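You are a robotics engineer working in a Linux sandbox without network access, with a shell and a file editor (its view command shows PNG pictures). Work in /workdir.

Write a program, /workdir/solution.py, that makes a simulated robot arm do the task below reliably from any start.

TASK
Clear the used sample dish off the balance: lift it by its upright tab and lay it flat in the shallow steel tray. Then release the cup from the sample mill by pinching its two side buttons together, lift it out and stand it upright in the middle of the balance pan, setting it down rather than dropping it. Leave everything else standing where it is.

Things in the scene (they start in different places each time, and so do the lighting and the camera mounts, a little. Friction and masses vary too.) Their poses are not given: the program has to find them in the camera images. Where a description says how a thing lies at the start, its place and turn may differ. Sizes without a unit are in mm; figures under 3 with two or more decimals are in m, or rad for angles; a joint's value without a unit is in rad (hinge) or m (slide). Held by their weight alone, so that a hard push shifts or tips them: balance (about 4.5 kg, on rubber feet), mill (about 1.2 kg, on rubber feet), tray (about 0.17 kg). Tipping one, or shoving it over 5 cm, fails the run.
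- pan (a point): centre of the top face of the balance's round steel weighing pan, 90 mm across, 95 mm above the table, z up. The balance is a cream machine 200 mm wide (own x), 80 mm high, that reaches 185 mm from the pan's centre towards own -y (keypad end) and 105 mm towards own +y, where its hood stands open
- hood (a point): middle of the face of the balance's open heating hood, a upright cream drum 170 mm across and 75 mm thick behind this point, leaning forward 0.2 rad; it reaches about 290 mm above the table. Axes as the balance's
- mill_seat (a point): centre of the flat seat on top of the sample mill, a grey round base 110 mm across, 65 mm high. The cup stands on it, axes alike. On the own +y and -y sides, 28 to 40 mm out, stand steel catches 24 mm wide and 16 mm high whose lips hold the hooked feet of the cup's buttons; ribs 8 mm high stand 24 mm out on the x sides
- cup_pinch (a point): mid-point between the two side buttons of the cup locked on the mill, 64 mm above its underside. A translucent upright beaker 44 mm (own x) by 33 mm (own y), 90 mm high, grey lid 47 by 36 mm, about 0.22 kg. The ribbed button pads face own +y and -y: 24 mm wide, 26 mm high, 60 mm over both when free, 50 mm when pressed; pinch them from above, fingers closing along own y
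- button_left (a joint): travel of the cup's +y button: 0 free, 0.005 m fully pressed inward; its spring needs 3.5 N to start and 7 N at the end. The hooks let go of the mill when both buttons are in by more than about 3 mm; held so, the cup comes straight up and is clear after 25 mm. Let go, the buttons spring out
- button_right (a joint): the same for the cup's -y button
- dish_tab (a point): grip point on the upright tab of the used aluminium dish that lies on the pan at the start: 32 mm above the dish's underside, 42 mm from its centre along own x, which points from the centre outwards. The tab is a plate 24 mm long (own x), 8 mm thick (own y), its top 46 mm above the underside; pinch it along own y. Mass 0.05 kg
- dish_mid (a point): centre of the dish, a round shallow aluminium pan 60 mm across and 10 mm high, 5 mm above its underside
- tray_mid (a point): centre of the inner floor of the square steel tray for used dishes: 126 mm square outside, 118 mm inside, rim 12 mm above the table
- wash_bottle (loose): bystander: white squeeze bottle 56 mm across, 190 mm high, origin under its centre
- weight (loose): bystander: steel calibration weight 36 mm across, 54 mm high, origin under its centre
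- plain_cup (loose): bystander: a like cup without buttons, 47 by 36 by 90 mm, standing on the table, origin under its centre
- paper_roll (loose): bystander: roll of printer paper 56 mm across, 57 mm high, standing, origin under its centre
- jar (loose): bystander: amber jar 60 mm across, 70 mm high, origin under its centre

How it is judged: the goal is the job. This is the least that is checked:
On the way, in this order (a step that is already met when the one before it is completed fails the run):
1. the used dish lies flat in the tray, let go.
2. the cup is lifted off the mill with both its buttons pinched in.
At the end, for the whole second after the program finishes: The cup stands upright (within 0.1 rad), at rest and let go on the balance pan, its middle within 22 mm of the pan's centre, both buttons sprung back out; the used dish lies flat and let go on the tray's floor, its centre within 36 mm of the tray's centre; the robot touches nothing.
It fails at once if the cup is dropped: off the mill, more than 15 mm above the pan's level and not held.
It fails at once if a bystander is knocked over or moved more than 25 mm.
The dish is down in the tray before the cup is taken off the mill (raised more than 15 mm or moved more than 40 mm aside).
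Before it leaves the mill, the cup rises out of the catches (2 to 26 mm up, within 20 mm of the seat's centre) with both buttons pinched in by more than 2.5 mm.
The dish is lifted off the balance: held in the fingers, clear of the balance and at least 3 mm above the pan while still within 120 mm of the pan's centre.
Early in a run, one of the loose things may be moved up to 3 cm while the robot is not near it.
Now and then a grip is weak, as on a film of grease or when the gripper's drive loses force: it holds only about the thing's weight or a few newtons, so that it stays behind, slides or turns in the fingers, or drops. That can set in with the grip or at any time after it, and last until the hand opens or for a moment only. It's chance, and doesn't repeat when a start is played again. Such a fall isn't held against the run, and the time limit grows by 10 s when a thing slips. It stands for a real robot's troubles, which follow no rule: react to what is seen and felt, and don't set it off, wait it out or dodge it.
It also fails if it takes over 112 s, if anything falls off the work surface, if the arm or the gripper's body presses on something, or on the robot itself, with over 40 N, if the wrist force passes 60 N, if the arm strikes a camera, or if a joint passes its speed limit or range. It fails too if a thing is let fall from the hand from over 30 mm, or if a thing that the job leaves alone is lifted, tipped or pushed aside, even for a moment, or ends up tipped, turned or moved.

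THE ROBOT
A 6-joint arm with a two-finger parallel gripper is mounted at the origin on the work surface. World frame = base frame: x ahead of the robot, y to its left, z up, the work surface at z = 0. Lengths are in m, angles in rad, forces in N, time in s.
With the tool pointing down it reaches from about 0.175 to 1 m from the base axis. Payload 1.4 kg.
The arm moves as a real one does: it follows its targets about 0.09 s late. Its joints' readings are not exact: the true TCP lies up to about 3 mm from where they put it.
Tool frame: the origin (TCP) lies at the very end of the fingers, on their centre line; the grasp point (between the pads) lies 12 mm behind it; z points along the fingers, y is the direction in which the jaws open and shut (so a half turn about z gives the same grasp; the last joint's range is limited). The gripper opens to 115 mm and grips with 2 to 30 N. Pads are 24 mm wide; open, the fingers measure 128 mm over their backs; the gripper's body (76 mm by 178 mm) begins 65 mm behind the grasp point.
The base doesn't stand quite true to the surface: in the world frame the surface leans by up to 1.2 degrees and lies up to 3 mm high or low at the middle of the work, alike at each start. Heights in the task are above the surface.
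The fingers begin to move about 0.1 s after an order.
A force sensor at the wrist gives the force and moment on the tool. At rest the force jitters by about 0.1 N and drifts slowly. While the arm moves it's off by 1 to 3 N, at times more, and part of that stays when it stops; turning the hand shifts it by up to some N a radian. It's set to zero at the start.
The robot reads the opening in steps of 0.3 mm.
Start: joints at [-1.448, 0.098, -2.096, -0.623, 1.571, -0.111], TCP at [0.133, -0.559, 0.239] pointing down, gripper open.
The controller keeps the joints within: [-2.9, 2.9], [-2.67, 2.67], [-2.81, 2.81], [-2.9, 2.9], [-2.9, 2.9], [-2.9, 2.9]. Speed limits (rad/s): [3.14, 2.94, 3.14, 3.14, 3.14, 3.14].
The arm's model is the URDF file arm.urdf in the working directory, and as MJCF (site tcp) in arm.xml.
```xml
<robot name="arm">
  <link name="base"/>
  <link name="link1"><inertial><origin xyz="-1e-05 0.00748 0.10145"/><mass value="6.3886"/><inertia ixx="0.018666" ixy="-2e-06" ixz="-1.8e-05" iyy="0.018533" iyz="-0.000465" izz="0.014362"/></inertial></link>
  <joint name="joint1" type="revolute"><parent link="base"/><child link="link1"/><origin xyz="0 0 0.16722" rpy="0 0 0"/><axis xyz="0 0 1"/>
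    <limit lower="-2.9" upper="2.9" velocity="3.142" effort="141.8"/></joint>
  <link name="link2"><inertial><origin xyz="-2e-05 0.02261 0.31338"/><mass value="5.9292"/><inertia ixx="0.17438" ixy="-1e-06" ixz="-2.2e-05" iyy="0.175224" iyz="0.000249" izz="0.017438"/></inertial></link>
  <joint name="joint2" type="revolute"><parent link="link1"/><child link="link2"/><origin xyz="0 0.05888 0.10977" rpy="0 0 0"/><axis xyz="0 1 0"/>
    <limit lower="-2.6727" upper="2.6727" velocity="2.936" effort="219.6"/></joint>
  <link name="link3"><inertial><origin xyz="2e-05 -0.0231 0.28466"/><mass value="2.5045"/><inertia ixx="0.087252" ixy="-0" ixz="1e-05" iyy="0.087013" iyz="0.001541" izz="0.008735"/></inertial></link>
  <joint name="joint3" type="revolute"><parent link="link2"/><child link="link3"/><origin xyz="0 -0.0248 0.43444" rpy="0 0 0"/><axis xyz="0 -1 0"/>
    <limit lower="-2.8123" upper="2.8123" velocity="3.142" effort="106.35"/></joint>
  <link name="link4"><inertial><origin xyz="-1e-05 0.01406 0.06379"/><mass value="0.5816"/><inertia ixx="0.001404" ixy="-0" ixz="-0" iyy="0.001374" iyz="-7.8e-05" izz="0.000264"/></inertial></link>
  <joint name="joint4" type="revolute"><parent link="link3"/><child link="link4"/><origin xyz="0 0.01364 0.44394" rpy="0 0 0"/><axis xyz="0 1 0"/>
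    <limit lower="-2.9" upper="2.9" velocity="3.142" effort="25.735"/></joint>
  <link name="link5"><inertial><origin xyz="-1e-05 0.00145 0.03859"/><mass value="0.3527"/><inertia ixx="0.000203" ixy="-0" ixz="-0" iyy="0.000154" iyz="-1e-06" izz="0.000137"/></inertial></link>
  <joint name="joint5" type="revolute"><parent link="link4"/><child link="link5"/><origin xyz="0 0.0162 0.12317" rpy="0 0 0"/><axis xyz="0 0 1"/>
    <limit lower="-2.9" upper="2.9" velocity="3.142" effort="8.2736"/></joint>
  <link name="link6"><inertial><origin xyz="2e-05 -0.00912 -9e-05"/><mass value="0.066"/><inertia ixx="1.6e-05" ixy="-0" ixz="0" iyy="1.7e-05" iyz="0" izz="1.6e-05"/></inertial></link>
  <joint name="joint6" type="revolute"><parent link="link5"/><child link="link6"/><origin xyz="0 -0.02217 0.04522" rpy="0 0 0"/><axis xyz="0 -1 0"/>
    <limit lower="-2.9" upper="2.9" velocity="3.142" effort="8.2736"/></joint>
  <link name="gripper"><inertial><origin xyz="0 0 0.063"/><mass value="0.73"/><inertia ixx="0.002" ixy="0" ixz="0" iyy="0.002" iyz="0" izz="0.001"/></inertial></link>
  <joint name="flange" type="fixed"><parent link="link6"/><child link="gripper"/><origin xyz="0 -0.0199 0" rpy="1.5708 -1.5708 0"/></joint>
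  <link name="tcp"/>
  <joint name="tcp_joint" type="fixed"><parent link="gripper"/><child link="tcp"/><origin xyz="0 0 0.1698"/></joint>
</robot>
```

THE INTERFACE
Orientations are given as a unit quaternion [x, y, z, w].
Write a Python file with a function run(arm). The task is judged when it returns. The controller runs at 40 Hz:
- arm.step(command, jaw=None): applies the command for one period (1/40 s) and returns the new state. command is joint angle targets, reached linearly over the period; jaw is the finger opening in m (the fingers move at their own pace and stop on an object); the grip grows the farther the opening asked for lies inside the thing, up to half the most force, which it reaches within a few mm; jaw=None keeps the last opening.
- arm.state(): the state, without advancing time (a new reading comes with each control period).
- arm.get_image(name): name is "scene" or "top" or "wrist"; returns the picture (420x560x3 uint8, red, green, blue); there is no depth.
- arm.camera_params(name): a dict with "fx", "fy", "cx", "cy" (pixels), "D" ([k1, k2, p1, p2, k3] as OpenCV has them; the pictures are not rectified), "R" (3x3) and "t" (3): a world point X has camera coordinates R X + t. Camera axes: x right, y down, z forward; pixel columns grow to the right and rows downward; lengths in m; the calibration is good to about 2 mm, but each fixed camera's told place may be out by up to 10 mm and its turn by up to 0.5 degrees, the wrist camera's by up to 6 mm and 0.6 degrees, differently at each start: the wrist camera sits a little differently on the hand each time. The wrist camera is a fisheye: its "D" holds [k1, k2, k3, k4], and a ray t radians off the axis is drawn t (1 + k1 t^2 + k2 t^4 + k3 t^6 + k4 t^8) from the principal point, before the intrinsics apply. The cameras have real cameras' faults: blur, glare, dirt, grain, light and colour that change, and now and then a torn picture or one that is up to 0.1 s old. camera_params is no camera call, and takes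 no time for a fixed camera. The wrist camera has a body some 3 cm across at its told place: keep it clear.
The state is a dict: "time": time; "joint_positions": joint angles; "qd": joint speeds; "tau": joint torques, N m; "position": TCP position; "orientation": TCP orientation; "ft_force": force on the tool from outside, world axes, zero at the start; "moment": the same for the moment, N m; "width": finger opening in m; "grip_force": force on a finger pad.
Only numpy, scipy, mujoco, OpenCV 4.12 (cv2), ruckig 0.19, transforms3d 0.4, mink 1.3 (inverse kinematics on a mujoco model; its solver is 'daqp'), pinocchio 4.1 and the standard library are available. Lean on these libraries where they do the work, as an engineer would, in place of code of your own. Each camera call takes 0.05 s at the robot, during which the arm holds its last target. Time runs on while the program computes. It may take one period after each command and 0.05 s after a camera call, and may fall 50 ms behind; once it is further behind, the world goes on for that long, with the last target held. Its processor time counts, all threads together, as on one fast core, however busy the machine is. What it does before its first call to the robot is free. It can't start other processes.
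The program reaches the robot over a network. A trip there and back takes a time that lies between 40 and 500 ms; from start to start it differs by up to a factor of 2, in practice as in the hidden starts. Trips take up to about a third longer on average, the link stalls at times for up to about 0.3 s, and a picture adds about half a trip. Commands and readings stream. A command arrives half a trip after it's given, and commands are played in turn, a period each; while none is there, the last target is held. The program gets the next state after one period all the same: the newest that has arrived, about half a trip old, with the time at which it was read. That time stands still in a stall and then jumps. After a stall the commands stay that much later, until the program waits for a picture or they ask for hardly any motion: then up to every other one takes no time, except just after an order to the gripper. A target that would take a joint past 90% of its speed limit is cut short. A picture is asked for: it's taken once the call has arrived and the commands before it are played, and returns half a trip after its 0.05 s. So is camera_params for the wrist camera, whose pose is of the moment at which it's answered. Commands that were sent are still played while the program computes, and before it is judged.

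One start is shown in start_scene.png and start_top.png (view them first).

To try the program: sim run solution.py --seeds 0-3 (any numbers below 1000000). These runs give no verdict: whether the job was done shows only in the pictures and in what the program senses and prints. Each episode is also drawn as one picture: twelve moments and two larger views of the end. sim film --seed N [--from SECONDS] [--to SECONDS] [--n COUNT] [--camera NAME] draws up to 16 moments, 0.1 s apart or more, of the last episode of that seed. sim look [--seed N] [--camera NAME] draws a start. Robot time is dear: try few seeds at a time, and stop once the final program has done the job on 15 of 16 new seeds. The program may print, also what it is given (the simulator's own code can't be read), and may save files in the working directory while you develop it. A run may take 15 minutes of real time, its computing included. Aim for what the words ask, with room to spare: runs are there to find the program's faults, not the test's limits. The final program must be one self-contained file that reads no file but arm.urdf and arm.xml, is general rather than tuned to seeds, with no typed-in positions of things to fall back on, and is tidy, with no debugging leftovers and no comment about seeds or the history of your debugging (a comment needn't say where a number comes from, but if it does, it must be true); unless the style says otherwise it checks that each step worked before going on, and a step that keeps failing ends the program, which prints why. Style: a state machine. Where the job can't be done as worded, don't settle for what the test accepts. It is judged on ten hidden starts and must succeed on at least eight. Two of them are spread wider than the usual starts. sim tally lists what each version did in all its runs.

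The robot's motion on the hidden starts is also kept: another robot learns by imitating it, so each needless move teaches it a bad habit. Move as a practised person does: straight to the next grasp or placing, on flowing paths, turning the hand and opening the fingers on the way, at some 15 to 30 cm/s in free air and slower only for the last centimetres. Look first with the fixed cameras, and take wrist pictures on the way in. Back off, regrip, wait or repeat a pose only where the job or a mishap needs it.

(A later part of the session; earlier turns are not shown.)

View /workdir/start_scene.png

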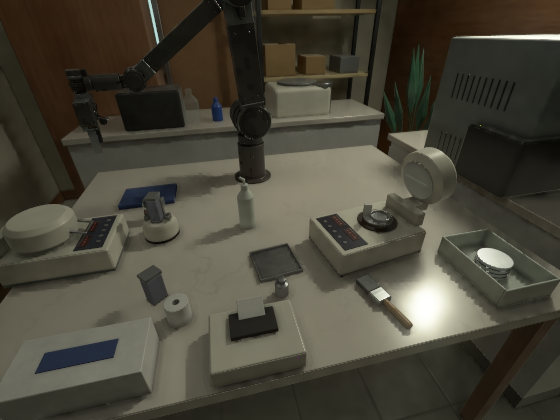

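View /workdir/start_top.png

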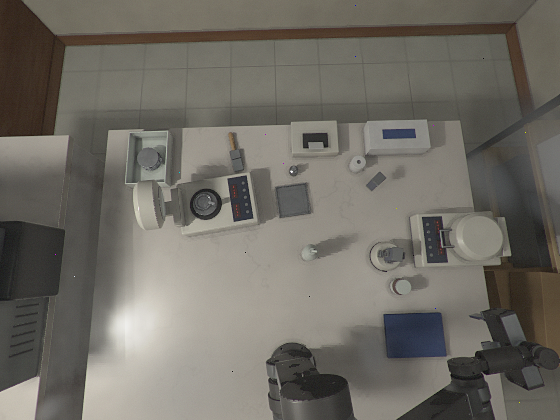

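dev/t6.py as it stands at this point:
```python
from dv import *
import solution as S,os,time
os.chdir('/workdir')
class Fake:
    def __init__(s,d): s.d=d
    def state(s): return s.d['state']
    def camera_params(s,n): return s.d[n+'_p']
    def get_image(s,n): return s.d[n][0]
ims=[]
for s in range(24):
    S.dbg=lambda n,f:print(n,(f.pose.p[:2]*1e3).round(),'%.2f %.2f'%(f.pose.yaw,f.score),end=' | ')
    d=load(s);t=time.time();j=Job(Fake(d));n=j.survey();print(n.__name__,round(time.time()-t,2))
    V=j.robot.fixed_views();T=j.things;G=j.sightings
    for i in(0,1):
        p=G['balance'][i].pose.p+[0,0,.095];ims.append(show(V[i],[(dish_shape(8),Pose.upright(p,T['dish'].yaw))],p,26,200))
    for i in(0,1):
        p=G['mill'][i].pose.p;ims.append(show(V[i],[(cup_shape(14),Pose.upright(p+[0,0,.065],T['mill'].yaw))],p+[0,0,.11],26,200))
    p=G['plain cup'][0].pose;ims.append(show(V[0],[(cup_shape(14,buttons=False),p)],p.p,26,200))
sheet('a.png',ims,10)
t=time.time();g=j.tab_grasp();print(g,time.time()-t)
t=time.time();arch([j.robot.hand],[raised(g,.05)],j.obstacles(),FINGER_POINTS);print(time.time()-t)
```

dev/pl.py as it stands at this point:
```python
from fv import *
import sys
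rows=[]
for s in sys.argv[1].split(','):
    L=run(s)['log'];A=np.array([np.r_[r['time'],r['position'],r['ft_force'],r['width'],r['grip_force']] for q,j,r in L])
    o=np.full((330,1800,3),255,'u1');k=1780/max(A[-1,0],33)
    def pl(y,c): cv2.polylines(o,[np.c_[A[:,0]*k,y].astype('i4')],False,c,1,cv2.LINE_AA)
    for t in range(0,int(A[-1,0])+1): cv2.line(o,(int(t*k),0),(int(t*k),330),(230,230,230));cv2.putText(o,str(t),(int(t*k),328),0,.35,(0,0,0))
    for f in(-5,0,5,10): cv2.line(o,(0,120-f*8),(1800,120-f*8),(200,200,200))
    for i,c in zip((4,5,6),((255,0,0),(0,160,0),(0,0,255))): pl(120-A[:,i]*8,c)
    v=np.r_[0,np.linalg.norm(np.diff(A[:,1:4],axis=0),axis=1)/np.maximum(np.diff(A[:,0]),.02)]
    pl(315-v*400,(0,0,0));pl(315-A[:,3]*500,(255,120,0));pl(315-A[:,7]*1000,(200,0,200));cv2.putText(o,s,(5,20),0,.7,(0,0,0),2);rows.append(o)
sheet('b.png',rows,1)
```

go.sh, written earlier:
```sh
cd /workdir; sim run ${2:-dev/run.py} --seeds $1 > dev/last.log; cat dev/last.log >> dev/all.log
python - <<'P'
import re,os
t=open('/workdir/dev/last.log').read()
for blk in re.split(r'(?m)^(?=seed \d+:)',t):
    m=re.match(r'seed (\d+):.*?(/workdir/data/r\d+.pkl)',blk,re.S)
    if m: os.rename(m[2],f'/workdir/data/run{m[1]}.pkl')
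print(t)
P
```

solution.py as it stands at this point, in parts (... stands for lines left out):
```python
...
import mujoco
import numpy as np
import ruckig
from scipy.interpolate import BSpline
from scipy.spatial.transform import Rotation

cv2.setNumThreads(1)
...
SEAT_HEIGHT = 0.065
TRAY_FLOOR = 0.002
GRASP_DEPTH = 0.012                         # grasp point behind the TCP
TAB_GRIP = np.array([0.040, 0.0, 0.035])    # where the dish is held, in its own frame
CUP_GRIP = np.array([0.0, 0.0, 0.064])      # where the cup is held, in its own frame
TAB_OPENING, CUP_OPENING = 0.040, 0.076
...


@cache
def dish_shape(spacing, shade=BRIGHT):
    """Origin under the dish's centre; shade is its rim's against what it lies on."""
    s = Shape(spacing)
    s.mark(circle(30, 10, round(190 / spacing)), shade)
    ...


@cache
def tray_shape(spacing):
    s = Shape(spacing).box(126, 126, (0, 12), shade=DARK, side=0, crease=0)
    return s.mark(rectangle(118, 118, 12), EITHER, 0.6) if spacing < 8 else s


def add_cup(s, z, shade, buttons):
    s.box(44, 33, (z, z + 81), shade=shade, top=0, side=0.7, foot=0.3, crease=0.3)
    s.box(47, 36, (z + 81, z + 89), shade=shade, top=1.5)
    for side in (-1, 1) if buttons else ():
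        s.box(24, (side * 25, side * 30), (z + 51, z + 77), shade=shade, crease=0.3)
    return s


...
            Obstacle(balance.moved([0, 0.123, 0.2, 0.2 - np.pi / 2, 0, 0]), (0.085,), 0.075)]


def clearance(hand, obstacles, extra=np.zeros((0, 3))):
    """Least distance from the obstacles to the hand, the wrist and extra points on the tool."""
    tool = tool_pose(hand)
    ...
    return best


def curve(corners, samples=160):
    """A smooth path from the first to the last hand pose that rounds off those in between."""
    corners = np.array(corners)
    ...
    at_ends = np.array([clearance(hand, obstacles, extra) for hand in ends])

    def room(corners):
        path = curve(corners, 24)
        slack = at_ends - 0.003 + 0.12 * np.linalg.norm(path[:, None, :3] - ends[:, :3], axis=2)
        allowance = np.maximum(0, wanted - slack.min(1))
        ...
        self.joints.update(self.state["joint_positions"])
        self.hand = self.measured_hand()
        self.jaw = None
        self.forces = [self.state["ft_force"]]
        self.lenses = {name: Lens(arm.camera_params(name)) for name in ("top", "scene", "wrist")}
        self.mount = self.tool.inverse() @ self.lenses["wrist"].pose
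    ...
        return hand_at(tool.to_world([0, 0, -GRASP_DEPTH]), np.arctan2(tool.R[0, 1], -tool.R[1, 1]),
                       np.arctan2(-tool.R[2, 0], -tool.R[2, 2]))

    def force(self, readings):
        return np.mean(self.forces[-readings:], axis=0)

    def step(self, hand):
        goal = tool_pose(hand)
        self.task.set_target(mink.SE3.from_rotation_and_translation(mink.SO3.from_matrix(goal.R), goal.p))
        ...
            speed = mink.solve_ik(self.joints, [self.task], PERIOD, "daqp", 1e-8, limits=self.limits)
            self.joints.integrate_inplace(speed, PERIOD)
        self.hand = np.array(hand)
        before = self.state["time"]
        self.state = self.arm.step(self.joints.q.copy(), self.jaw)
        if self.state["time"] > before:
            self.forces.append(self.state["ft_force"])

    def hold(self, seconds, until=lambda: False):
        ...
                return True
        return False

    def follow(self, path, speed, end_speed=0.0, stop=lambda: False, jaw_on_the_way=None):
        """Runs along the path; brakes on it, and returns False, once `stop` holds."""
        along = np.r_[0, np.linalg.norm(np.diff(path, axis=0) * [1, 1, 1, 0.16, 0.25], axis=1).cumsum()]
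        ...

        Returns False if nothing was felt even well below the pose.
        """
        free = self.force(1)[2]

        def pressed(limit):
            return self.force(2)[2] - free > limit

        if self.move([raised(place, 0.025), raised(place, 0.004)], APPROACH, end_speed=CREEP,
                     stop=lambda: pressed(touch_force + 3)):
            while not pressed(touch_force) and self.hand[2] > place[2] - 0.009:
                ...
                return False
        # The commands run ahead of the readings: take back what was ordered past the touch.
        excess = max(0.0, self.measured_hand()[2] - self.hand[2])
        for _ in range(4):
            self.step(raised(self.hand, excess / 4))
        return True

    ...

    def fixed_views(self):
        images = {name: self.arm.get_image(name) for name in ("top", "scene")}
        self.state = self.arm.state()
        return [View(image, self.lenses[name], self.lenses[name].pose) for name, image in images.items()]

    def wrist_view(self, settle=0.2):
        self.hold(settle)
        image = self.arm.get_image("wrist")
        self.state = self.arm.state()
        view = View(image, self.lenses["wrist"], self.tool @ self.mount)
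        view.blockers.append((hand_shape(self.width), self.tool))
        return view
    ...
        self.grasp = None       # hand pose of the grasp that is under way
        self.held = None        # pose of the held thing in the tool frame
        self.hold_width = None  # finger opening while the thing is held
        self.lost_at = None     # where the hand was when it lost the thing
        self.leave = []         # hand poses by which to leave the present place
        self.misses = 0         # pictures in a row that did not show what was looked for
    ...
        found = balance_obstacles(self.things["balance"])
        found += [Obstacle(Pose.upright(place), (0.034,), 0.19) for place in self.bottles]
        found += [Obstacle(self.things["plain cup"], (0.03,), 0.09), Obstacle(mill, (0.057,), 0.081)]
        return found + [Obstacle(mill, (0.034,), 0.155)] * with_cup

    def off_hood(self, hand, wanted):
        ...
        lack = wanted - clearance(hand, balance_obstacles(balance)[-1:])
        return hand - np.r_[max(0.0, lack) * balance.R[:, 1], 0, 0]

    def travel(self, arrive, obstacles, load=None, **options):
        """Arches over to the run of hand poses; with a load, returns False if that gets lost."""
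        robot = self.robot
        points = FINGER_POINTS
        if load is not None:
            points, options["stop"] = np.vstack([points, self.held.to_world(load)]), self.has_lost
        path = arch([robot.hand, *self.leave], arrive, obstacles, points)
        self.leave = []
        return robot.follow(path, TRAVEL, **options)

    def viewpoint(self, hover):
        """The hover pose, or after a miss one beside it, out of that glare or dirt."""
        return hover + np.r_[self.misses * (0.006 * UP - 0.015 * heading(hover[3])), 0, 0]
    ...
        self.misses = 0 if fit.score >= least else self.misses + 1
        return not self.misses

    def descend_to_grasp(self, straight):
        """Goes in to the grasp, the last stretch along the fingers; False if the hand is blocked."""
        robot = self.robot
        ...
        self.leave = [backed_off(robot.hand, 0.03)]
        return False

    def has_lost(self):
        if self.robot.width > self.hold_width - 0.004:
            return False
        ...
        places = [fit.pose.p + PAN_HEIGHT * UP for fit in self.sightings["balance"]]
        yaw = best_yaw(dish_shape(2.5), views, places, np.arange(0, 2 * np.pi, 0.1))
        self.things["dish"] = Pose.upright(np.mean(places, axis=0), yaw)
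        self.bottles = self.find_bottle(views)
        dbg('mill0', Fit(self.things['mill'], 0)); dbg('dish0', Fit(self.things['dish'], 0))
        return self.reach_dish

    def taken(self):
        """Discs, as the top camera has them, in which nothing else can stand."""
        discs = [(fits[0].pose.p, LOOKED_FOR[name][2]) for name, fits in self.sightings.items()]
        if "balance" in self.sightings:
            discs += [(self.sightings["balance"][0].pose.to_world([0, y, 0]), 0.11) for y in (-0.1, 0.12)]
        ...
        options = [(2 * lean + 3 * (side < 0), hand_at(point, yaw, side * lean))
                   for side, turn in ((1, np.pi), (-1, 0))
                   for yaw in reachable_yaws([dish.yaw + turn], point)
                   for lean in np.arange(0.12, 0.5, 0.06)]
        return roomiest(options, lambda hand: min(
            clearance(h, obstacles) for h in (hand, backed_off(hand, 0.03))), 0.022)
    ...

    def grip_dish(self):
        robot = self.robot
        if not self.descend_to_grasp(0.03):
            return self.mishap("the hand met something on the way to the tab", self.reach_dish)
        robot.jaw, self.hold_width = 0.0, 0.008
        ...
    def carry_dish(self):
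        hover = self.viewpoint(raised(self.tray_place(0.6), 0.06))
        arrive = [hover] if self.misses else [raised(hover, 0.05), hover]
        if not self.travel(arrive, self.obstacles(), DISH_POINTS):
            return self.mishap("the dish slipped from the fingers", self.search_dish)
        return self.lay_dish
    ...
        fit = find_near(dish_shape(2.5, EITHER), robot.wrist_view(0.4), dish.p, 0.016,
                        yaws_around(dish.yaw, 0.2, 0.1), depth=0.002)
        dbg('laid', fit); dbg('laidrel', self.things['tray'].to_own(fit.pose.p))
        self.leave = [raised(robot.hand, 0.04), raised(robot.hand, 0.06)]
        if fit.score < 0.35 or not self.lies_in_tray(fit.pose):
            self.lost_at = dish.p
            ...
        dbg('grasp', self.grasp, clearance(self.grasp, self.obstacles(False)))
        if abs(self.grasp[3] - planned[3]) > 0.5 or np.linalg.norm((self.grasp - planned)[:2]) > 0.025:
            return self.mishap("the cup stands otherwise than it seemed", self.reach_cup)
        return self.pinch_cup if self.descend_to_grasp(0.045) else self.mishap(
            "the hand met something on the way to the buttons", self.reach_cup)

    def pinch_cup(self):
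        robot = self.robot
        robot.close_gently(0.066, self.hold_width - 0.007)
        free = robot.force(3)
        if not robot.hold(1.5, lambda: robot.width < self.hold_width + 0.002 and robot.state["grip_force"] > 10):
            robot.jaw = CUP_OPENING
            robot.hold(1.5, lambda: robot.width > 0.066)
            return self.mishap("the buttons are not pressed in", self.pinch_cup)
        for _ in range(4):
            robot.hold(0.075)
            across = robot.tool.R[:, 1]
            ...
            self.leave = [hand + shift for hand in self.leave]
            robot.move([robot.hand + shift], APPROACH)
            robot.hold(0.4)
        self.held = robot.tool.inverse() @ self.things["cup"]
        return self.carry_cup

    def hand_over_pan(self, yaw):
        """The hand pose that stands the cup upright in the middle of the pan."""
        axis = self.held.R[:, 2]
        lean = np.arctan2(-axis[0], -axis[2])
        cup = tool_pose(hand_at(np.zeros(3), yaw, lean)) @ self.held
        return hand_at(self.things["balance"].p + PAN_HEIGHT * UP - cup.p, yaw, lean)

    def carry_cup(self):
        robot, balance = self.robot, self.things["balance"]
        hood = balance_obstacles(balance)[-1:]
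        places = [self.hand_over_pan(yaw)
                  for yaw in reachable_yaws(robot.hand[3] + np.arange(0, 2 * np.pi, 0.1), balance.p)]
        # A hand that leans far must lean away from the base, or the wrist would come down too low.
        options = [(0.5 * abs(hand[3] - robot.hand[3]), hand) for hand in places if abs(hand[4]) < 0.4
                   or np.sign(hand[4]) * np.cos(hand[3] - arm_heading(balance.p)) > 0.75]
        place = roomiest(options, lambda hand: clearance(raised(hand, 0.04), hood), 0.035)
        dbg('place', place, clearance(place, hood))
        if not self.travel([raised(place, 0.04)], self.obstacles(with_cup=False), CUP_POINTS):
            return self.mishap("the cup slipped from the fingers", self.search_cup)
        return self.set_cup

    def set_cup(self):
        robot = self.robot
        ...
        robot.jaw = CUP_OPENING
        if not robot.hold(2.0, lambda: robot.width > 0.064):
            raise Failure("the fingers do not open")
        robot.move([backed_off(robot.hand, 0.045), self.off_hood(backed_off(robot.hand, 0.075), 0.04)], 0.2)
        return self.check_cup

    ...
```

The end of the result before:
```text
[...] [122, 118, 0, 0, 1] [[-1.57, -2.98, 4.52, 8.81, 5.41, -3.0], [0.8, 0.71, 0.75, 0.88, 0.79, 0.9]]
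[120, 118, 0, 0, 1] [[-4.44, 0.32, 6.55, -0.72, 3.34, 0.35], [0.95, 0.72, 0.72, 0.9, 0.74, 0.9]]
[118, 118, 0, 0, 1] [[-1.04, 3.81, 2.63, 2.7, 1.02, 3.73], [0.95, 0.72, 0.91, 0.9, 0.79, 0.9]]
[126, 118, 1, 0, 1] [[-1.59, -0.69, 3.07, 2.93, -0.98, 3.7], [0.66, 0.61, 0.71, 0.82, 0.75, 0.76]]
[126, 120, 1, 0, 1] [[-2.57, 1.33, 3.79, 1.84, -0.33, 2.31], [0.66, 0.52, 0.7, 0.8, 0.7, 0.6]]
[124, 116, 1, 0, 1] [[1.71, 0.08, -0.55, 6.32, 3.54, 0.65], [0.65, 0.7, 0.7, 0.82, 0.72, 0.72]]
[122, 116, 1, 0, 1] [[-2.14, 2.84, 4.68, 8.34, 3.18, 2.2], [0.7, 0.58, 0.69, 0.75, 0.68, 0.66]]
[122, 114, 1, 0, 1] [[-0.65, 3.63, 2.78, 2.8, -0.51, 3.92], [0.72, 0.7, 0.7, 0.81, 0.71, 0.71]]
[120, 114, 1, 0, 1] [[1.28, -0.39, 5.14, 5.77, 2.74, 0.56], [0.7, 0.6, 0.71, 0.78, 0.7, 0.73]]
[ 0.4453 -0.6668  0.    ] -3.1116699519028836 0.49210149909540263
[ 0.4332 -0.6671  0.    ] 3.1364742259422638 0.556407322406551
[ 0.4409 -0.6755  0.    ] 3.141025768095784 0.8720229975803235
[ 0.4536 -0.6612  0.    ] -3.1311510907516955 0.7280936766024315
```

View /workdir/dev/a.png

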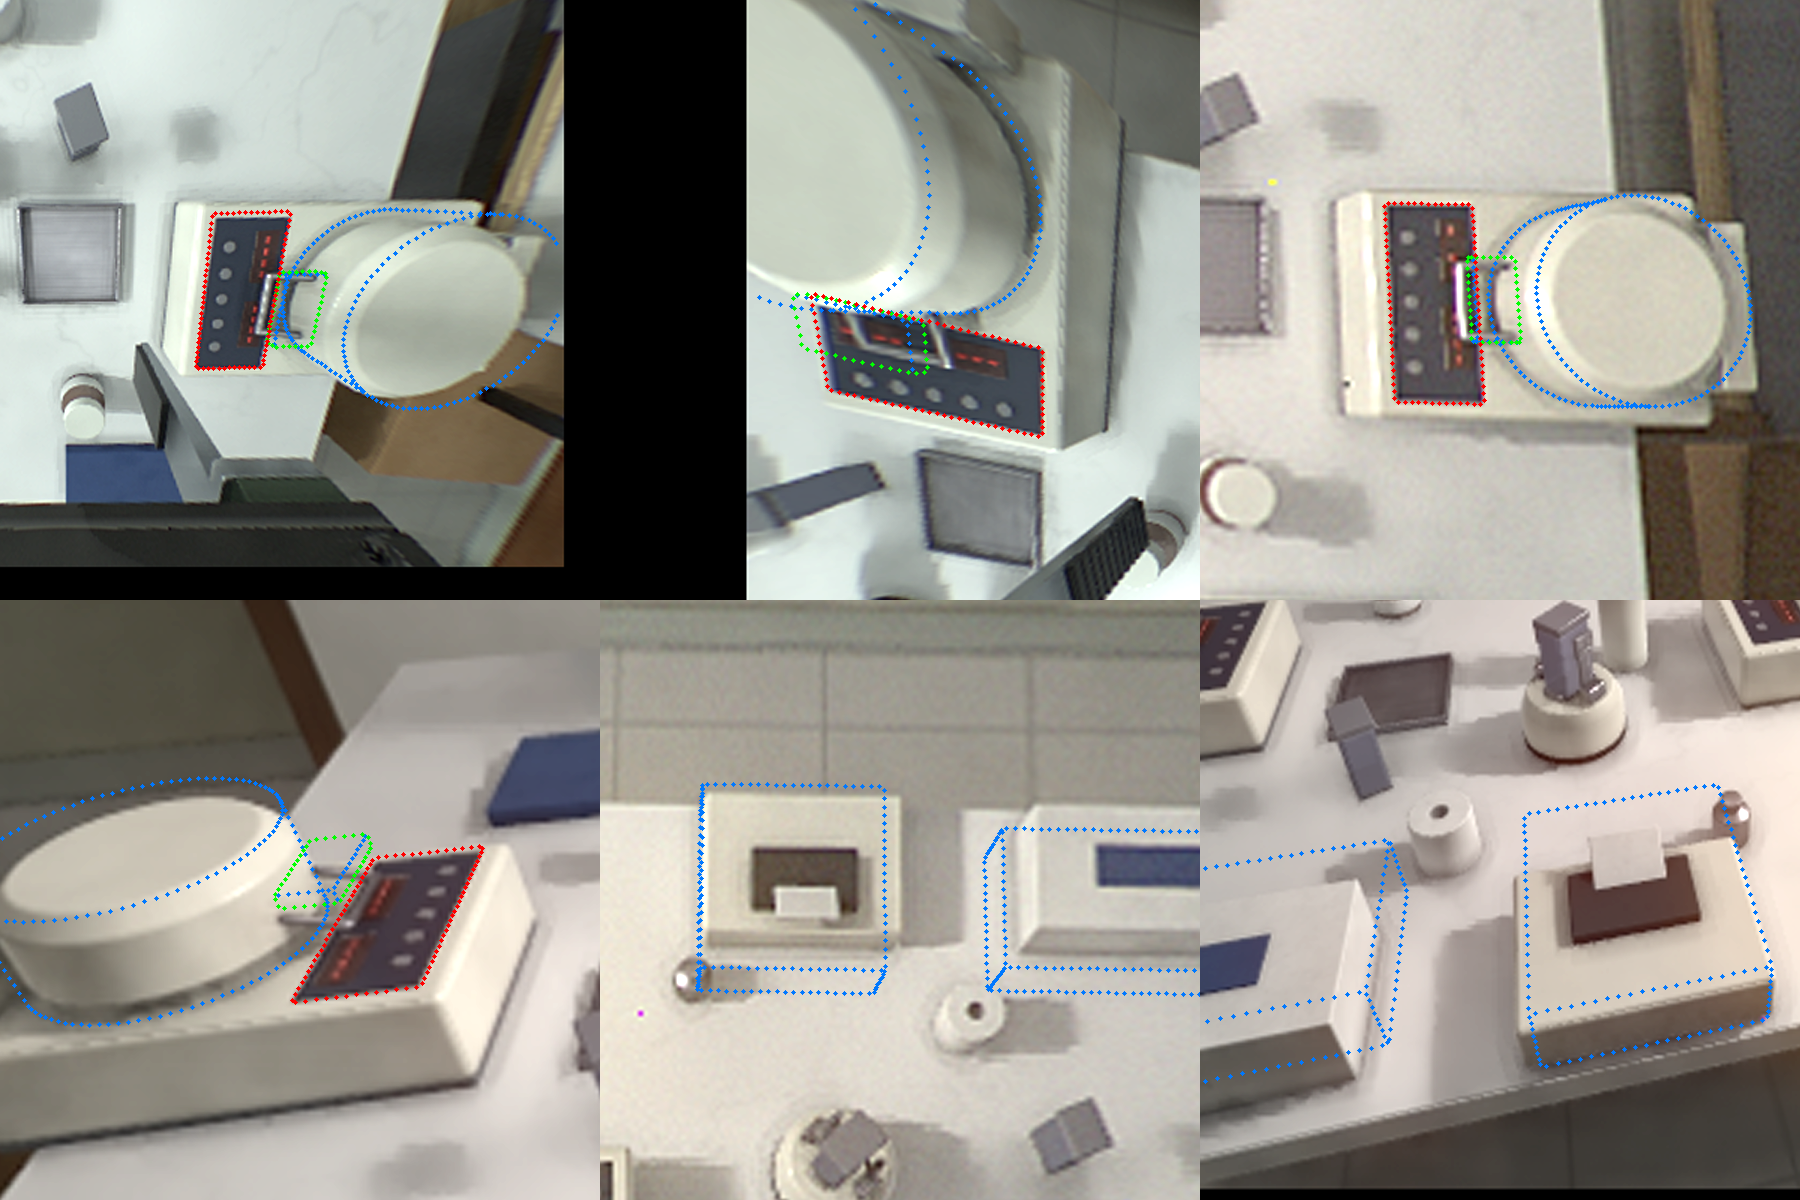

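```bash
cd /workdir/dev; cat > t10.py <<'E'
exec(open('t9.py').read().split('def tr')[0])
for wo,so,wi,wf in [(0,0,1,0),(.5,DARK,1,0),(1,DARK,1,0),(.5,EITHER,1,0),(1,EITHER,1,0),(.5,DARK,1,.5),(1,DARK,1,1),(1,EITHER,1,.5)]:
  for inner in(118,119):
    s_=Shape(4).mark(rectangle(inner,inner,12),DARK,wi)
    if wo: s_.box(126,126,(0,12),shade=so,top=wo,foot=wo,side=0,crease=0,solid=False)
    if wf: s_.mark(rectangle(118,118,2),EITHER,wf)
    r=[]
    for (s,f),v in zip(Fs,Vs):
        P=Pose(*f['pose']);g=find_near(s_,v,np.r_[P.p[:2],-.001],.009,yaws_around(P.yaw,.1,.05),.003,depth=.005);r.append(((g.pose.p[2]-P.p[2]-touch[s])*1e3,g.score))
    print(wo,so,wi,wf,inner,np.array(r).T.round(2).tolist(),np.std(np.array(r)[:,0]).round(2))
E
python t10.py
```

```text
0 0 1 0 118 [[-1.13, 3.88, 3.45, 3.03, 2.37, 3.98], [0.91, 0.72, 0.88, 0.97, 0.78, 0.87]] 1.75
0 0 1 0 119 [[-2.84, 2.11, 1.75, 1.25, 6.42, 2.31], [0.91, 0.72, 0.88, 0.97, 0.79, 0.87]] 2.69
0.5 1 1 0 118 [[-1.27, 3.96, 3.48, 2.94, 0.9, 3.92], [0.79, 0.63, 0.72, 0.87, 0.66, 0.74]] 1.91
0.5 1 1 0 119 [[-2.69, 2.36, 1.91, 1.49, 6.51, 2.71], [0.78, 0.65, 0.67, 0.86, 0.68, 0.72]] 2.68
1 1 1 0 118 [[-1.38, 3.75, 3.85, 2.81, 1.41, 3.86], [0.73, 0.61, 0.66, 0.83, 0.63, 0.69]] 1.89
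1 1 1 0 119 [[-2.67, 2.63, 3.34, 2.1, 1.52, 2.97], [0.7, 0.62, 0.58, 0.82, 0.65, 0.66]] 2.02
0.5 0 1 0 118 [[-1.12, 3.9, 3.55, 2.86, 0.85, 3.95], [0.82, 0.64, 0.75, 0.9, 0.67, 0.78]] 1.87
0.5 0 1 0 119 [[-2.56, 2.22, 1.85, 1.39, 0.69, 2.71], [0.81, 0.67, 0.71, 0.91, 0.71, 0.75]] 1.73
1 0 1 0 118 [[-1.12, 4.2, 3.92, 2.69, 1.61, 3.94], [0.78, 0.61, 0.71, 0.87, 0.65, 0.72]] 1.87
1 0 1 0 119 [[-2.68, 2.18, 3.26, 1.51, 1.5, 3.0], [0.71, 0.65, 0.64, 0.88, 0.7, 0.7]] 1.97
0.5 1 1 0.5 118 [[-1.18, 4.4, 3.29, 2.99, 0.76, 3.96], [0.71, 0.61, 0.62, 0.77, 0.66, 0.71]] 1.96
0.5 1 1 0.5 119 [[-2.68, 5.72, 1.87, 1.47, -0.16, 2.96], [0.73, 0.63, 0.64, 0.77, 0.67, 0.7]] 2.59
1 1 1 1 118 [[-1.26, 6.5, 1.59, 2.92, 0.77, 3.98], [0.66, 0.64, 0.59, 0.72, 0.64, 0.67]] 2.46
1 1 1 1 119 [[-2.65, 5.79, 1.81, 1.91, -0.19, 3.34], [0.63, 0.62, 0.57, 0.7, 0.65, 0.66]] 2.64
1 0 1 0.5 118 [[-1.07, 2.18, 3.85, 2.74, 1.3, 3.95], [0.72, 0.61, 0.64, 0.79, 0.64, 0.7]] 1.71
1 0 1 0.5 119 [[-2.5, 5.5, 3.11, 1.53, 1.4, 3.1], [0.67, 0.67, 0.59, 0.8, 0.68, 0.69]] 2.43
```

```bash
cd /workdir/dev; python - <<'E'
def R(a,b):
    global s
    assert a in s,a
    s=s.replace(a,b)
def B(a,b,new):
    global s
    i=s.index(a);j=s.index(b,i);s=s[:i]+new+s[j:]
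s=open('part1.py').read()
R("from scipy.interpolate import BSpline\n","")
R("np.array([0.040, 0.0, 0.035])","np.array([0.039, 0.0, 0.035])")
B("@cache\ndef tray_shape","def add_cup",'''@cache
def tray_shape(spacing):
    """From afar a dark square; from close by the rim's inner edge is the sharpest."""
    s = Shape(spacing)
    if spacing > 8:
        return s.box(126, 126, (0, 12), shade=DARK, side=0, crease=0)
    s.box(126, 126, (0, 12), top=0.5, side=0, foot=0.5, crease=0, solid=False)
    return s.mark(rectangle(119, 119, 12), DARK)


''')
R('''@cache
def dish_shape''','''def closed_balance_shape(spacing):
    """A second balance of the same make, whose hood is shut. Origin as for the first."""
    s = Shape(spacing).drum((82, 82), (81, 150), top=0.3, side=0, foot=0.3, crease=0, solid=False)
    return s.mark(rectangle(172, (-170, -94), 81), DARK)


@cache
def dish_shape''')
open('part1.py','w').write(s)

s=open('part2.py').read()
R('''def clearance(hand''','''def closed_balance_obstacles(balance):
    return [*balance_obstacles(balance)[:1], Obstacle(balance, (0.09,), 0.16),               # hood
            Obstacle(balance.moved([0, -0.1, 0, 0, 0, 0]), (0.04, 0.035), 0.12)]             # handle


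def clearance(hand''')
B("def curve(","def arch(",'''def lengths(path):
    """Lengths of a path's legs; a turn counts as the way that the hand's rim goes."""
    return np.linalg.norm(np.diff(path, axis=0) * [1, 1, 1, 0.16, 0.25], axis=1)


def curve(corners, spacing=MM):
    """Evenly spaced hand poses along the corners, each rounded off over at most half its legs."""
    corners = np.array(corners)
    corners = corners[np.r_[lengths(corners) > 1e-5, True]]
    legs, t = lengths(corners), np.linspace(0, 1, 80)[:, None]
    points = [corners[:1]]
    for before, corner, after, a, b in zip(corners, corners[1:], corners[2:], legs, legs[1:]):
        points.append(corner + (1 - t) ** 2 * (before - corner) * min(1, 2.5 * b / a) / 2
                      + t ** 2 * (after - corner) * min(1, 2.5 * a / b) / 2)
    points = np.vstack([*points, corners[-1:]])
    along = np.r_[0, lengths(points).cumsum()]
    even = np.linspace(0, along[-1], 3 + int(along[-1] / spacing))
    return np.column_stack([np.interp(even, along, column) for column in points.T])


def speed_limits(path, speed, crawl):
    """The speed along a path: less in its bends, and very little over its first `crawl` m."""
    along = np.r_[0, lengths(path).cumsum()]
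    bend = np.linalg.norm(np.diff(path[:, :3], 2, axis=0), axis=1) / max(along[1], 1e-6) ** 2
    limit = np.minimum(speed, np.sqrt(0.7 / (np.pad(bend, 1, "edge") + 1e-6)))
    if crawl:
        limit = np.minimum(limit, 0.01 + 3 * np.maximum(0, along - crawl))
    return np.sqrt((limit ** 2 + 2 * 0.5 * np.abs(along[:, None] - along)).min(axis=1))


''')
R("path = curve(corners, 24)","path = curve(corners, 0.02)")
B("    def follow(","    def move(",'''    def follow(self, path, speed, end_speed=0.0, crawl=0.0, stop=lambda: False, jaw_on_the_way=None):
        """Runs along the path; brakes on it, and returns False, once `stop` holds."""
        # The path is measured as longer where it is to be taken more slowly.
        along = np.r_[0, (lengths(path) * speed / speed_limits(path, speed, crawl)[1:]).cumsum()]
        timer, now, then = ruckig.Ruckig(1, PERIOD), ruckig.InputParameter(1), ruckig.OutputParameter(1)
        now.current_position, now.target_position = [0.0], [along[-1]]
        now.target_velocity = [end_speed if along[-1] > MM else 0.0]
        now.max_velocity, now.max_acceleration, now.max_jerk = [speed], [0.05 + 1.7 * speed], [10 * speed]
        stopped, result = False, ruckig.Result.Working
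        while result == ruckig.Result.Working:
            result = timer.update(now, then)
            then.pass_to_input(now)
            s = then.new_position[0]
            if jaw_on_the_way is not None and s > along[-1] / 2:
                self.jaw = jaw_on_the_way
            self.step([np.interp(s, along, column) for column in path.T])
            if not stopped and stop():
                stopped = True
                now.control_interface = ruckig.ControlInterface.Velocity
                now.target_velocity, now.max_acceleration, now.max_jerk = [0.0], [1.2], [15.0]
        return not stopped

''')
R('''        self.forces = [self.state["ft_force"]]''','''        self.wrenches = [np.r_[self.state["ft_force"], self.state["moment"]]]''')
R('''    def force(self, readings):
        return np.mean(self.forces[-readings:], axis=0)
''','''    def wrench(self, readings):
        """Force and moment on the tool, averaged over the last readings."""
        return np.mean(self.wrenches[-readings:], axis=0)
''')
R('''self.forces.append(self.state["ft_force"])''','''self.wrenches.append(np.r_[self.state["ft_force"], self.state["moment"]])''')
R("self.force(1)[2]","self.wrench(1)[2]");R("self.force(2)[2]","self.wrench(2)[2]")
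R('''        image = self.arm.get_image("wrist")
        self.state = self.arm.state()
''','''        image = self.arm.get_image("wrist")
        self.take_in(self.arm.state())
''')
R('''"scene")}
        self.state = self.arm.state()''','''"scene")}
        self.take_in(self.arm.state())''')
B('''        before = self.state["time"]''',"    def hold",'''        self.take_in(self.arm.step(self.joints.q.copy(), self.jaw))

''')
R('''    def step(self, hand):''','''    def take_in(self, state):
        if state["time"] > self.state["time"]:
            self.wrenches.append(np.r_[state["ft_force"], state["moment"]])
        self.state = state

    def step(self, hand):''')
R("[raised(place, 0.025), raised(place, 0.004)]","[raised(place, 0.02), raised(place, 0.003)]")
open('part2.py','w').write(s)

s=open('part3.py').read()
R('''        return found + [Obs''','''        if "closed balance" in self.things:
            found += closed_balance_obstacles(self.things["closed balance"])
        return found + [Obs''')
R('''        self.bottles = self.find_bottle(views)
''','''        self.bottles = self.find_bottle(views)
        fit = merged(find_on_table(closed_balance_shape(20), views, yaws_around(np.pi, 0.1, 0.1),
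                                   self.taken(), half=(0.25, 0.75), count=2)[0])
        dbg('closed', fit)
        if fit.score > 0.4:
            self.things["closed balance"] = fit.pose
''')
R("np.arange(0.12, 0.5, 0.06)","(0.12, 0.18, 0.24, 0.3, 0.36)")
B("    def travel(","    def viewpoint",'''    def travel(self, arrive, obstacles, load=None, **options):
        """Arches over to the run of hand poses, minding the fingers and the load's points."""
        points = FINGER_POINTS if load is None else np.vstack([FINGER_POINTS, self.held.to_world(load)])
        path = arch([self.robot.hand, *self.leave], arrive, obstacles, points)
        self.leave = []
        return self.robot.follow(path, TRAVEL, **options)

''')
B("    def descend_to_grasp","    def has_lost",'''    def descend_to_grasp(self, corner):
        """Goes in to the grasp, at last along the fingers; False if the hand is blocked."""
        robot = self.robot
        free = robot.wrench(1)
        if robot.move([backed_off(self.grasp, corner), self.grasp], APPROACH,
                      stop=lambda: np.linalg.norm((robot.wrench(2) - free)[:3]) > 7):
            self.leave = [backed_off(self.grasp, corner + 0.025)]
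            return True
        self.leave = [backed_off(robot.hand, 0.04)]
        return False

''')
R("self.descend_to_grasp(0.03)","self.descend_to_grasp(0.042)")
R("self.obstacles(), DISH_POINTS)","self.obstacles(), DISH_POINTS, stop=self.has_lost)")
R("[raised(robot.hand, 0.04), raised(robot.hand, 0.06)]","[raised(robot.hand, 0.08)]")
R('''        return self.pinch_cup if self.descend_to_grasp(0.045) else self.mishap(
            "the hand met something on the way to the buttons", self.reach_cup)
''','''        if not self.descend_to_grasp(0.052):
            return self.mishap("the hand met something on the way to the buttons", self.reach_cup)
        return self.pinch_cup
''')
R("        free = robot.force(3)\n","        self.unloaded = robot.wrench(3)     # the readings lag: these are from before the touch\n")
B("        for _ in range(4):\n            robot.hold(0.075)","    def hand_over_pan",'''        self.held = robot.tool.inverse() @ self.things["cup"]
        return self.carry_cup

    def is_hooked(self):
        """Whether the cup pulls the mill up with it, or shoves it."""
        load = self.robot.wrench(2) - self.unloaded
        low = self.robot.measured_hand()[2] < self.grasp[2] + 0.03
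        return low and (load[2] < -7 or abs(load[:3] @ self.robot.tool.R[:, 1]) > 5)

    def free_hook(self):
        """Puts the cup back on its seat, a little away from the hook that holds on."""
        robot = self.robot
        load = robot.tool.R.T @ (robot.wrench(2) - self.unloaded).reshape(2, 3).T
        side = -np.sign(load[1, 0]) if load[2, 0] < 3 else np.sign(load[0, 1])
        self.grasp[:3] -= side * 1.2 * MM * robot.tool.R[:, 1]
        robot.move([self.grasp], 0.03)
        robot.hold(1.0, lambda: not self.is_hooked())
        self.leave = [backed_off(self.grasp, 0.077)]
        return self.carry_cup

''')
R('''        if not self.travel([raised(place, 0.04)], self.obstacles(with_cup=False), CUP_POINTS):
            return self.mishap("the cup slipped from the fingers", self.search_cup)
        return self.set_cup
''','''        # The hooks have 2 mm to spare and the arm strays by more when it speeds up: start slowly.
        if self.travel([raised(place, 0.04)], self.obstacles(with_cup=False), CUP_POINTS,
                       crawl=0.006, stop=lambda: self.has_lost() or self.is_hooked()):
            return self.set_cup
        if self.has_lost():
            return self.mishap("the cup slipped from the fingers", self.search_cup)
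        if robot.hand[2] < self.grasp[2] + 0.035:
            return self.mishap("a hook holds on to the mill", self.free_hook)
        return self.mishap("the cup was snagged on the way up", self.carry_cup)
''')
R('''        self.lost_at = None ''','''        self.unloaded = None    # wrist wrench just before the cup was pinched
        self.lost_at = None ''')
R("robot.move([backed_off(robot.hand, 0.045), self.off_hood","robot.move([backed_off(robot.hand, 0.06), self.off_hood")
open('part3.py','w').write(s)
E
cat part1.py part2.py part3.py > ../solution.py; python t6.py | grep -o "closed[^|]*\|reach_dish.*" | paste -s; bash go.sh 13,6,14,22 | grep -v "  re \|bottle \[\|mill0\|dish0\|^ *\(balance\|tray\|mill\|plain cup\|closed\) \["; python pl.py 13,6,14,22
```

View /workdir/dev/b.png

```text
closed [ 449. -667.] -3.14 0.79 	reach_dish 1.46	closed [ 442. -644.] 3.13 0.63 	reach_dish 1.97	closed [538. -44.] 2.99 0.75 	reach_dish 1.68	closed [ 445. -673.] 3.13 0.74 	reach_dish 1.93	closed [ 436. -665.] -3.13 0.76 	reach_dish 1.78	closed [ 439. -665.] 3.13 0.78 	reach_dish 1.96	closed [ 445. -670.] -3.14 0.80 	reach_dish 1.95	closed [ 444. -668.] 3.14 0.78 	reach_dish 1.76	closed [ 442. -669.] 3.14 0.74 	reach_dish 1.16	closed [636. -90.] -3.03 0.73 	reach_dish 1.19	closed [ 455. -103.] 3.01 0.72 	reach_dish 1.24	closed [ 434. -666.] -3.14 0.76 	reach_dish 1.21	closed [425. 108.] 3.03 0.68 	reach_dish 1.94	closed [ 451. -659.] 3.13 0.74 	reach_dish 1.21	closed [498. -90.] -3.01 0.73 	reach_dish 1.63	closed [ 447. -657.] 3.14 0.69 	reach_dish 1.91	closed [489. -85.] 3.07 0.70 	reach_dish 1.77	closed [ 437. -654.] -3.13 0.73 	reach_dish 1.32	closed [410.  50.] 3.01 0.65 	reach_dish 1.83	closed [ 457. -654.] -3.13 0.76 	reach_dish 1.26	closed [ 443. -676.] 3.14 0.78 	reach_dish 1.24	closed [ 453. -658.] 3.14 0.79 	reach_dish 1.43	closed [544.  38.] -3.07 0.75 	reach_dish 1.29	closed [509. -65.] 2.99 0.74 	reach_dish 1.43
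seed 13: ran (36.23 s, 3.29 s of it while the program computed)
  peaks (forces smoothed over 0.04 s; joint_speed as a share of its limit): {'wrist_N': 13.29, 'joint_speed': 0.34}
  printed:
      0.0 s  survey
      1.6 s  reach_dish
           w balance [520.5 257.6   0.3] yaw -0.089 sc 0.89
           w dish [516.3 261.9  95.3] yaw 2.488 sc 0.68
           grasp [ 0.4853  0.2856  0.1303 -0.6535  0.36  ] 0.015
      8.3 s  grip_dish
     11.2 s  carry_dish
           place [ 0.318  -0.2704  0.0377 -0.6535  0.36  ] 0.0573
     15.7 s  lay_dish
           held [ 349.  -294.4   61.8] yaw 2.488 sc 0.58
           heldrel [ 0.     -0.     -0.0013] 0.0356
           w tray [ 337.  -287.7   -3.3] yaw 0.131 sc 0.72
           touch -0.0015
     19.4 s  check_dish
           laid [ 345.5 -293.7   -1.4] yaw 2.491 sc 0.69
           laidrel [ 0.0076 -0.0071  0.0019]
     20.3 s  reach_cup
           w mill [ 522.2 -153.5   -2.6] yaw 1.934 sc 0.68
           grasp [ 0.5222 -0.1535  0.1324 -1.2073  0.    ] 0.0071
     25.0 s  pinch_cup
     25.8 s  carry_cup
           place [ 0.5211  0.2576  0.166  -1.2073 -0.0013] 0.038
     29.7 s  set_cup
           held [520.6 257.9 137.3] yaw 1.933 sc 0.62
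           heldrel [ 0.0006 -0.0001  0.0014] 0.0064
           w balance [521.2 257.    0. ] yaw -0.092 sc 0.92
           touch 0.0019
     34.0 s  check_cup
           stood [521.  256.4  98. ] yaw 1.945 sc 0.76
           rel [-0.0002 -0.0006  0.0979]
    Done: the dish lies in the tray and the cup stands on the pan.
    /workdir/data/r1799217946338015053.pkl
seed 6: ran (32.87 s, 2.17 s of it while the program computed)
  peaks (forces smoothed over 0.04 s; joint_speed as a share of its limit): {'wrist_N': 10.46, 'joint_speed': 0.36}
  printed:
      0.0 s  survey
      1.2 s  reach_dish
           w balance [582.6 127.7  -1.8] yaw -0.040 sc 0.88
           w dish [579.2 131.8  93.3] yaw -2.786 sc 0.65
           grasp [0.5426 0.1182 0.1283 0.356  0.12  ] 0.0143
      7.1 s  grip_dish
      9.7 s  carry_dish
           place [ 0.6307 -0.261   0.0355  0.746   0.12  ] 0.0314
     12.7 s  lay_dish
           held [ 656.3 -235.4   53.6] yaw -2.396 sc 0.62
           heldrel [ 0.0025 -0.0013 -0.0063] 0.0878
           w tray [ 646.4 -238.    -1.7] yaw 0.143 sc 0.75
           touch -0.002
     17.3 s  check_dish
           laid [ 652.4 -231.8   -3.1] yaw -2.391 sc 0.55
           laidrel [ 0.0068  0.0053 -0.0014]
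     18.1 s  reach_cup
           w mill [ 468.8 -221.1   -5. ] yaw 2.736 sc 0.55
           grasp [ 0.4688 -0.2211  0.13   -0.4058  0.    ] 0.0088
     22.4 s  pinch_cup
     23.1 s  carry_cup
           place [ 0.5829  0.1274  0.1636 -1.089  -0.0013] 0.0333
     26.8 s  set_cup
           held [583.  127.1 132.8] yaw 2.052 sc 0.65
           heldrel [-0.0002 -0.0002 -0.0007] 0.0219
           w balance [585.  128.3  -3.2] yaw -0.043 sc 0.88
           touch 0.0027
     30.7 s  check_cup
           stood [584.4 129.   93.6] yaw 2.059 sc 0.68
           rel [-0.0006  0.0007  0.0967]
    Done: the dish lies in the tray and the cup stands on the pan.
    /workdir/data/r1799217943815478703.pkl
seed 14: ran (31.57 s, 2.88 s of it while the program computed)
  peaks (forces smoothed over 0.04 s; joint_speed as a share of its limit): {'wrist_N': 7.31, 'joint_speed': 0.28}
  printed:
      0.0 s  survey
      1.1 s  reach_dish
           w balance [463.7 161.3  -1.8] yaw 0.151 sc 0.88
           w dish [464.9 167.   93.1] yaw -2.992 sc 0.65
           grasp [0.4263 0.1612 0.1281 0.1493 0.12  ] 0.012
      7.3 s  grip_dish
      9.8 s  carry_dish
           place [ 0.6805 -0.0896  0.0354  0.1493  0.12  ] 0.0401
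     12.6 s  lay_dish
           held [717.6 -83.   59.2] yaw -2.992 sc 0.65
           heldrel [ 0.001  -0.001  -0.0007] 0.0081
           w tray [706.5 -83.2  -0.1] yaw 1.403 sc 0.83
           touch -0.0014
     15.9 s  check_dish
           laid [716.6 -81.    0.6] yaw -2.983 sc 0.71
           laidrel [ 0.0038 -0.0096  0.0007]
     16.6 s  reach_cup
           w mill [ 569.9 -342.7   -3.9] yaw 0.525 sc 0.58
           grasp [ 0.5699 -0.3427  0.1251  0.5254  0.    ] 0.0821
     21.0 s  pinch_cup
     21.7 s  carry_cup
           place [ 0.464   0.1613  0.1576  1.2254 -0.0008] 0.0217
     26.1 s  set_cup
           held [464.3 161.  131.7] yaw 1.225 sc 0.63
           heldrel [ 0.0001 -0.0003 -0.002 ] 0.0171
           w balance [463.5 158.2  -3.1] yaw 0.153 sc 0.90
           touch 0.0043
     29.5 s  check_cup
           stood [463.1 158.4  96.6] yaw 1.221 sc 0.73
           rel [-0.0003  0.0002  0.0997]
    Done: the dish lies in the tray and the cup stands on the pan.
    /workdir/data/r1799217944082759286.pkl
seed 22: ran (40.76 s, 3.34 s of it while the program computed)
  peaks (forces smoothed over 0.04 s; joint_speed as a share of its limit): {'wrist_N': 13.81, 'joint_speed': 0.35}
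  printed:
      0.0 s  survey
      1.5 s  reach_dish
           w balance [529.8 302.6   0.3] yaw 0.072 sc 0.89
           w dish [524.5 300.7  95.3] yaw 3.021 sc 0.56
           grasp [ 0.4858  0.3055  0.1303 -0.1211  0.36  ] 0.0167
      7.8 s  grip_dish
     10.8 s  carry_dish
           place [ 0.5892 -0.1436  0.0376 -0.9443  0.36  ] 0.036
     14.7 s  lay_dish
           held [ 612.6 -174.9   61.5] yaw 2.198 sc 0.61
           heldrel [-0.     -0.0006 -0.0012] 0.0023
           w tray [ 604.7 -167.8   -1.6] yaw 1.406 sc 0.72
           touch -0.001
     18.2 s  check_dish
           laid [ 611.1 -173.4   -3.5] yaw 2.207 sc 0.65
           laidrel [-0.0044 -0.0072 -0.0019]
     19.1 s  reach_cup
           w mill [ 430.1 -247.8   -5.2] yaw 0.804 sc 0.61
           grasp [ 0.4301 -0.2478  0.1238 -2.3372  0.    ] 0.0272
     23.9 s  pinch_cup
     24.6 s  carry_cup
           place [ 0.5301  0.3026  0.1596 -1.9372  0.0001] 0.0394
             a hook holds on to the mill
     24.9 s  free_hook
     25.5 s  carry_cup
           place [ 0.5301  0.3026  0.1596 -1.9372  0.0001] 0.0394
             a hook holds on to the mill
     27.1 s  free_hook
     28.2 s  carry_cup
           place [ 0.5301  0.3026  0.1596 -1.9372  0.0001] 0.0394
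             a hook holds on to the mill
     28.6 s  free_hook
     29.3 s  carry_cup
           place [ 0.5301  0.3026  0.1596 -1.9372  0.0001] 0.0394
     34.5 s  set_cup
           held [530.4 302.  137.6] yaw 1.204 sc 0.57
           heldrel [-0.0003 -0.0006  0.002 ] 0.0079
           w balance [531.6 301.8  -0.1] yaw 0.070 sc 0.92
           touch 0.0029
     38.6 s  check_cup
           stood [529.7 302.7  97.6] yaw 1.195 sc 0.66
           rel [-0.0018  0.001   0.0976]
    Done: the dish lies in the tray and the cup stands on the pan.
    /workdir/data/r1799217955621853298.pkl
seed 6 drawn, picture: /workdir/pics/film_37_6.png
seed 13 drawn, picture: /workdir/pics/film_37_13.png
seed 14 drawn, picture: /workdir/pics/film_37_14.png
seed 22 drawn, picture: /workdir/pics/film_37_22.png
4 run
```

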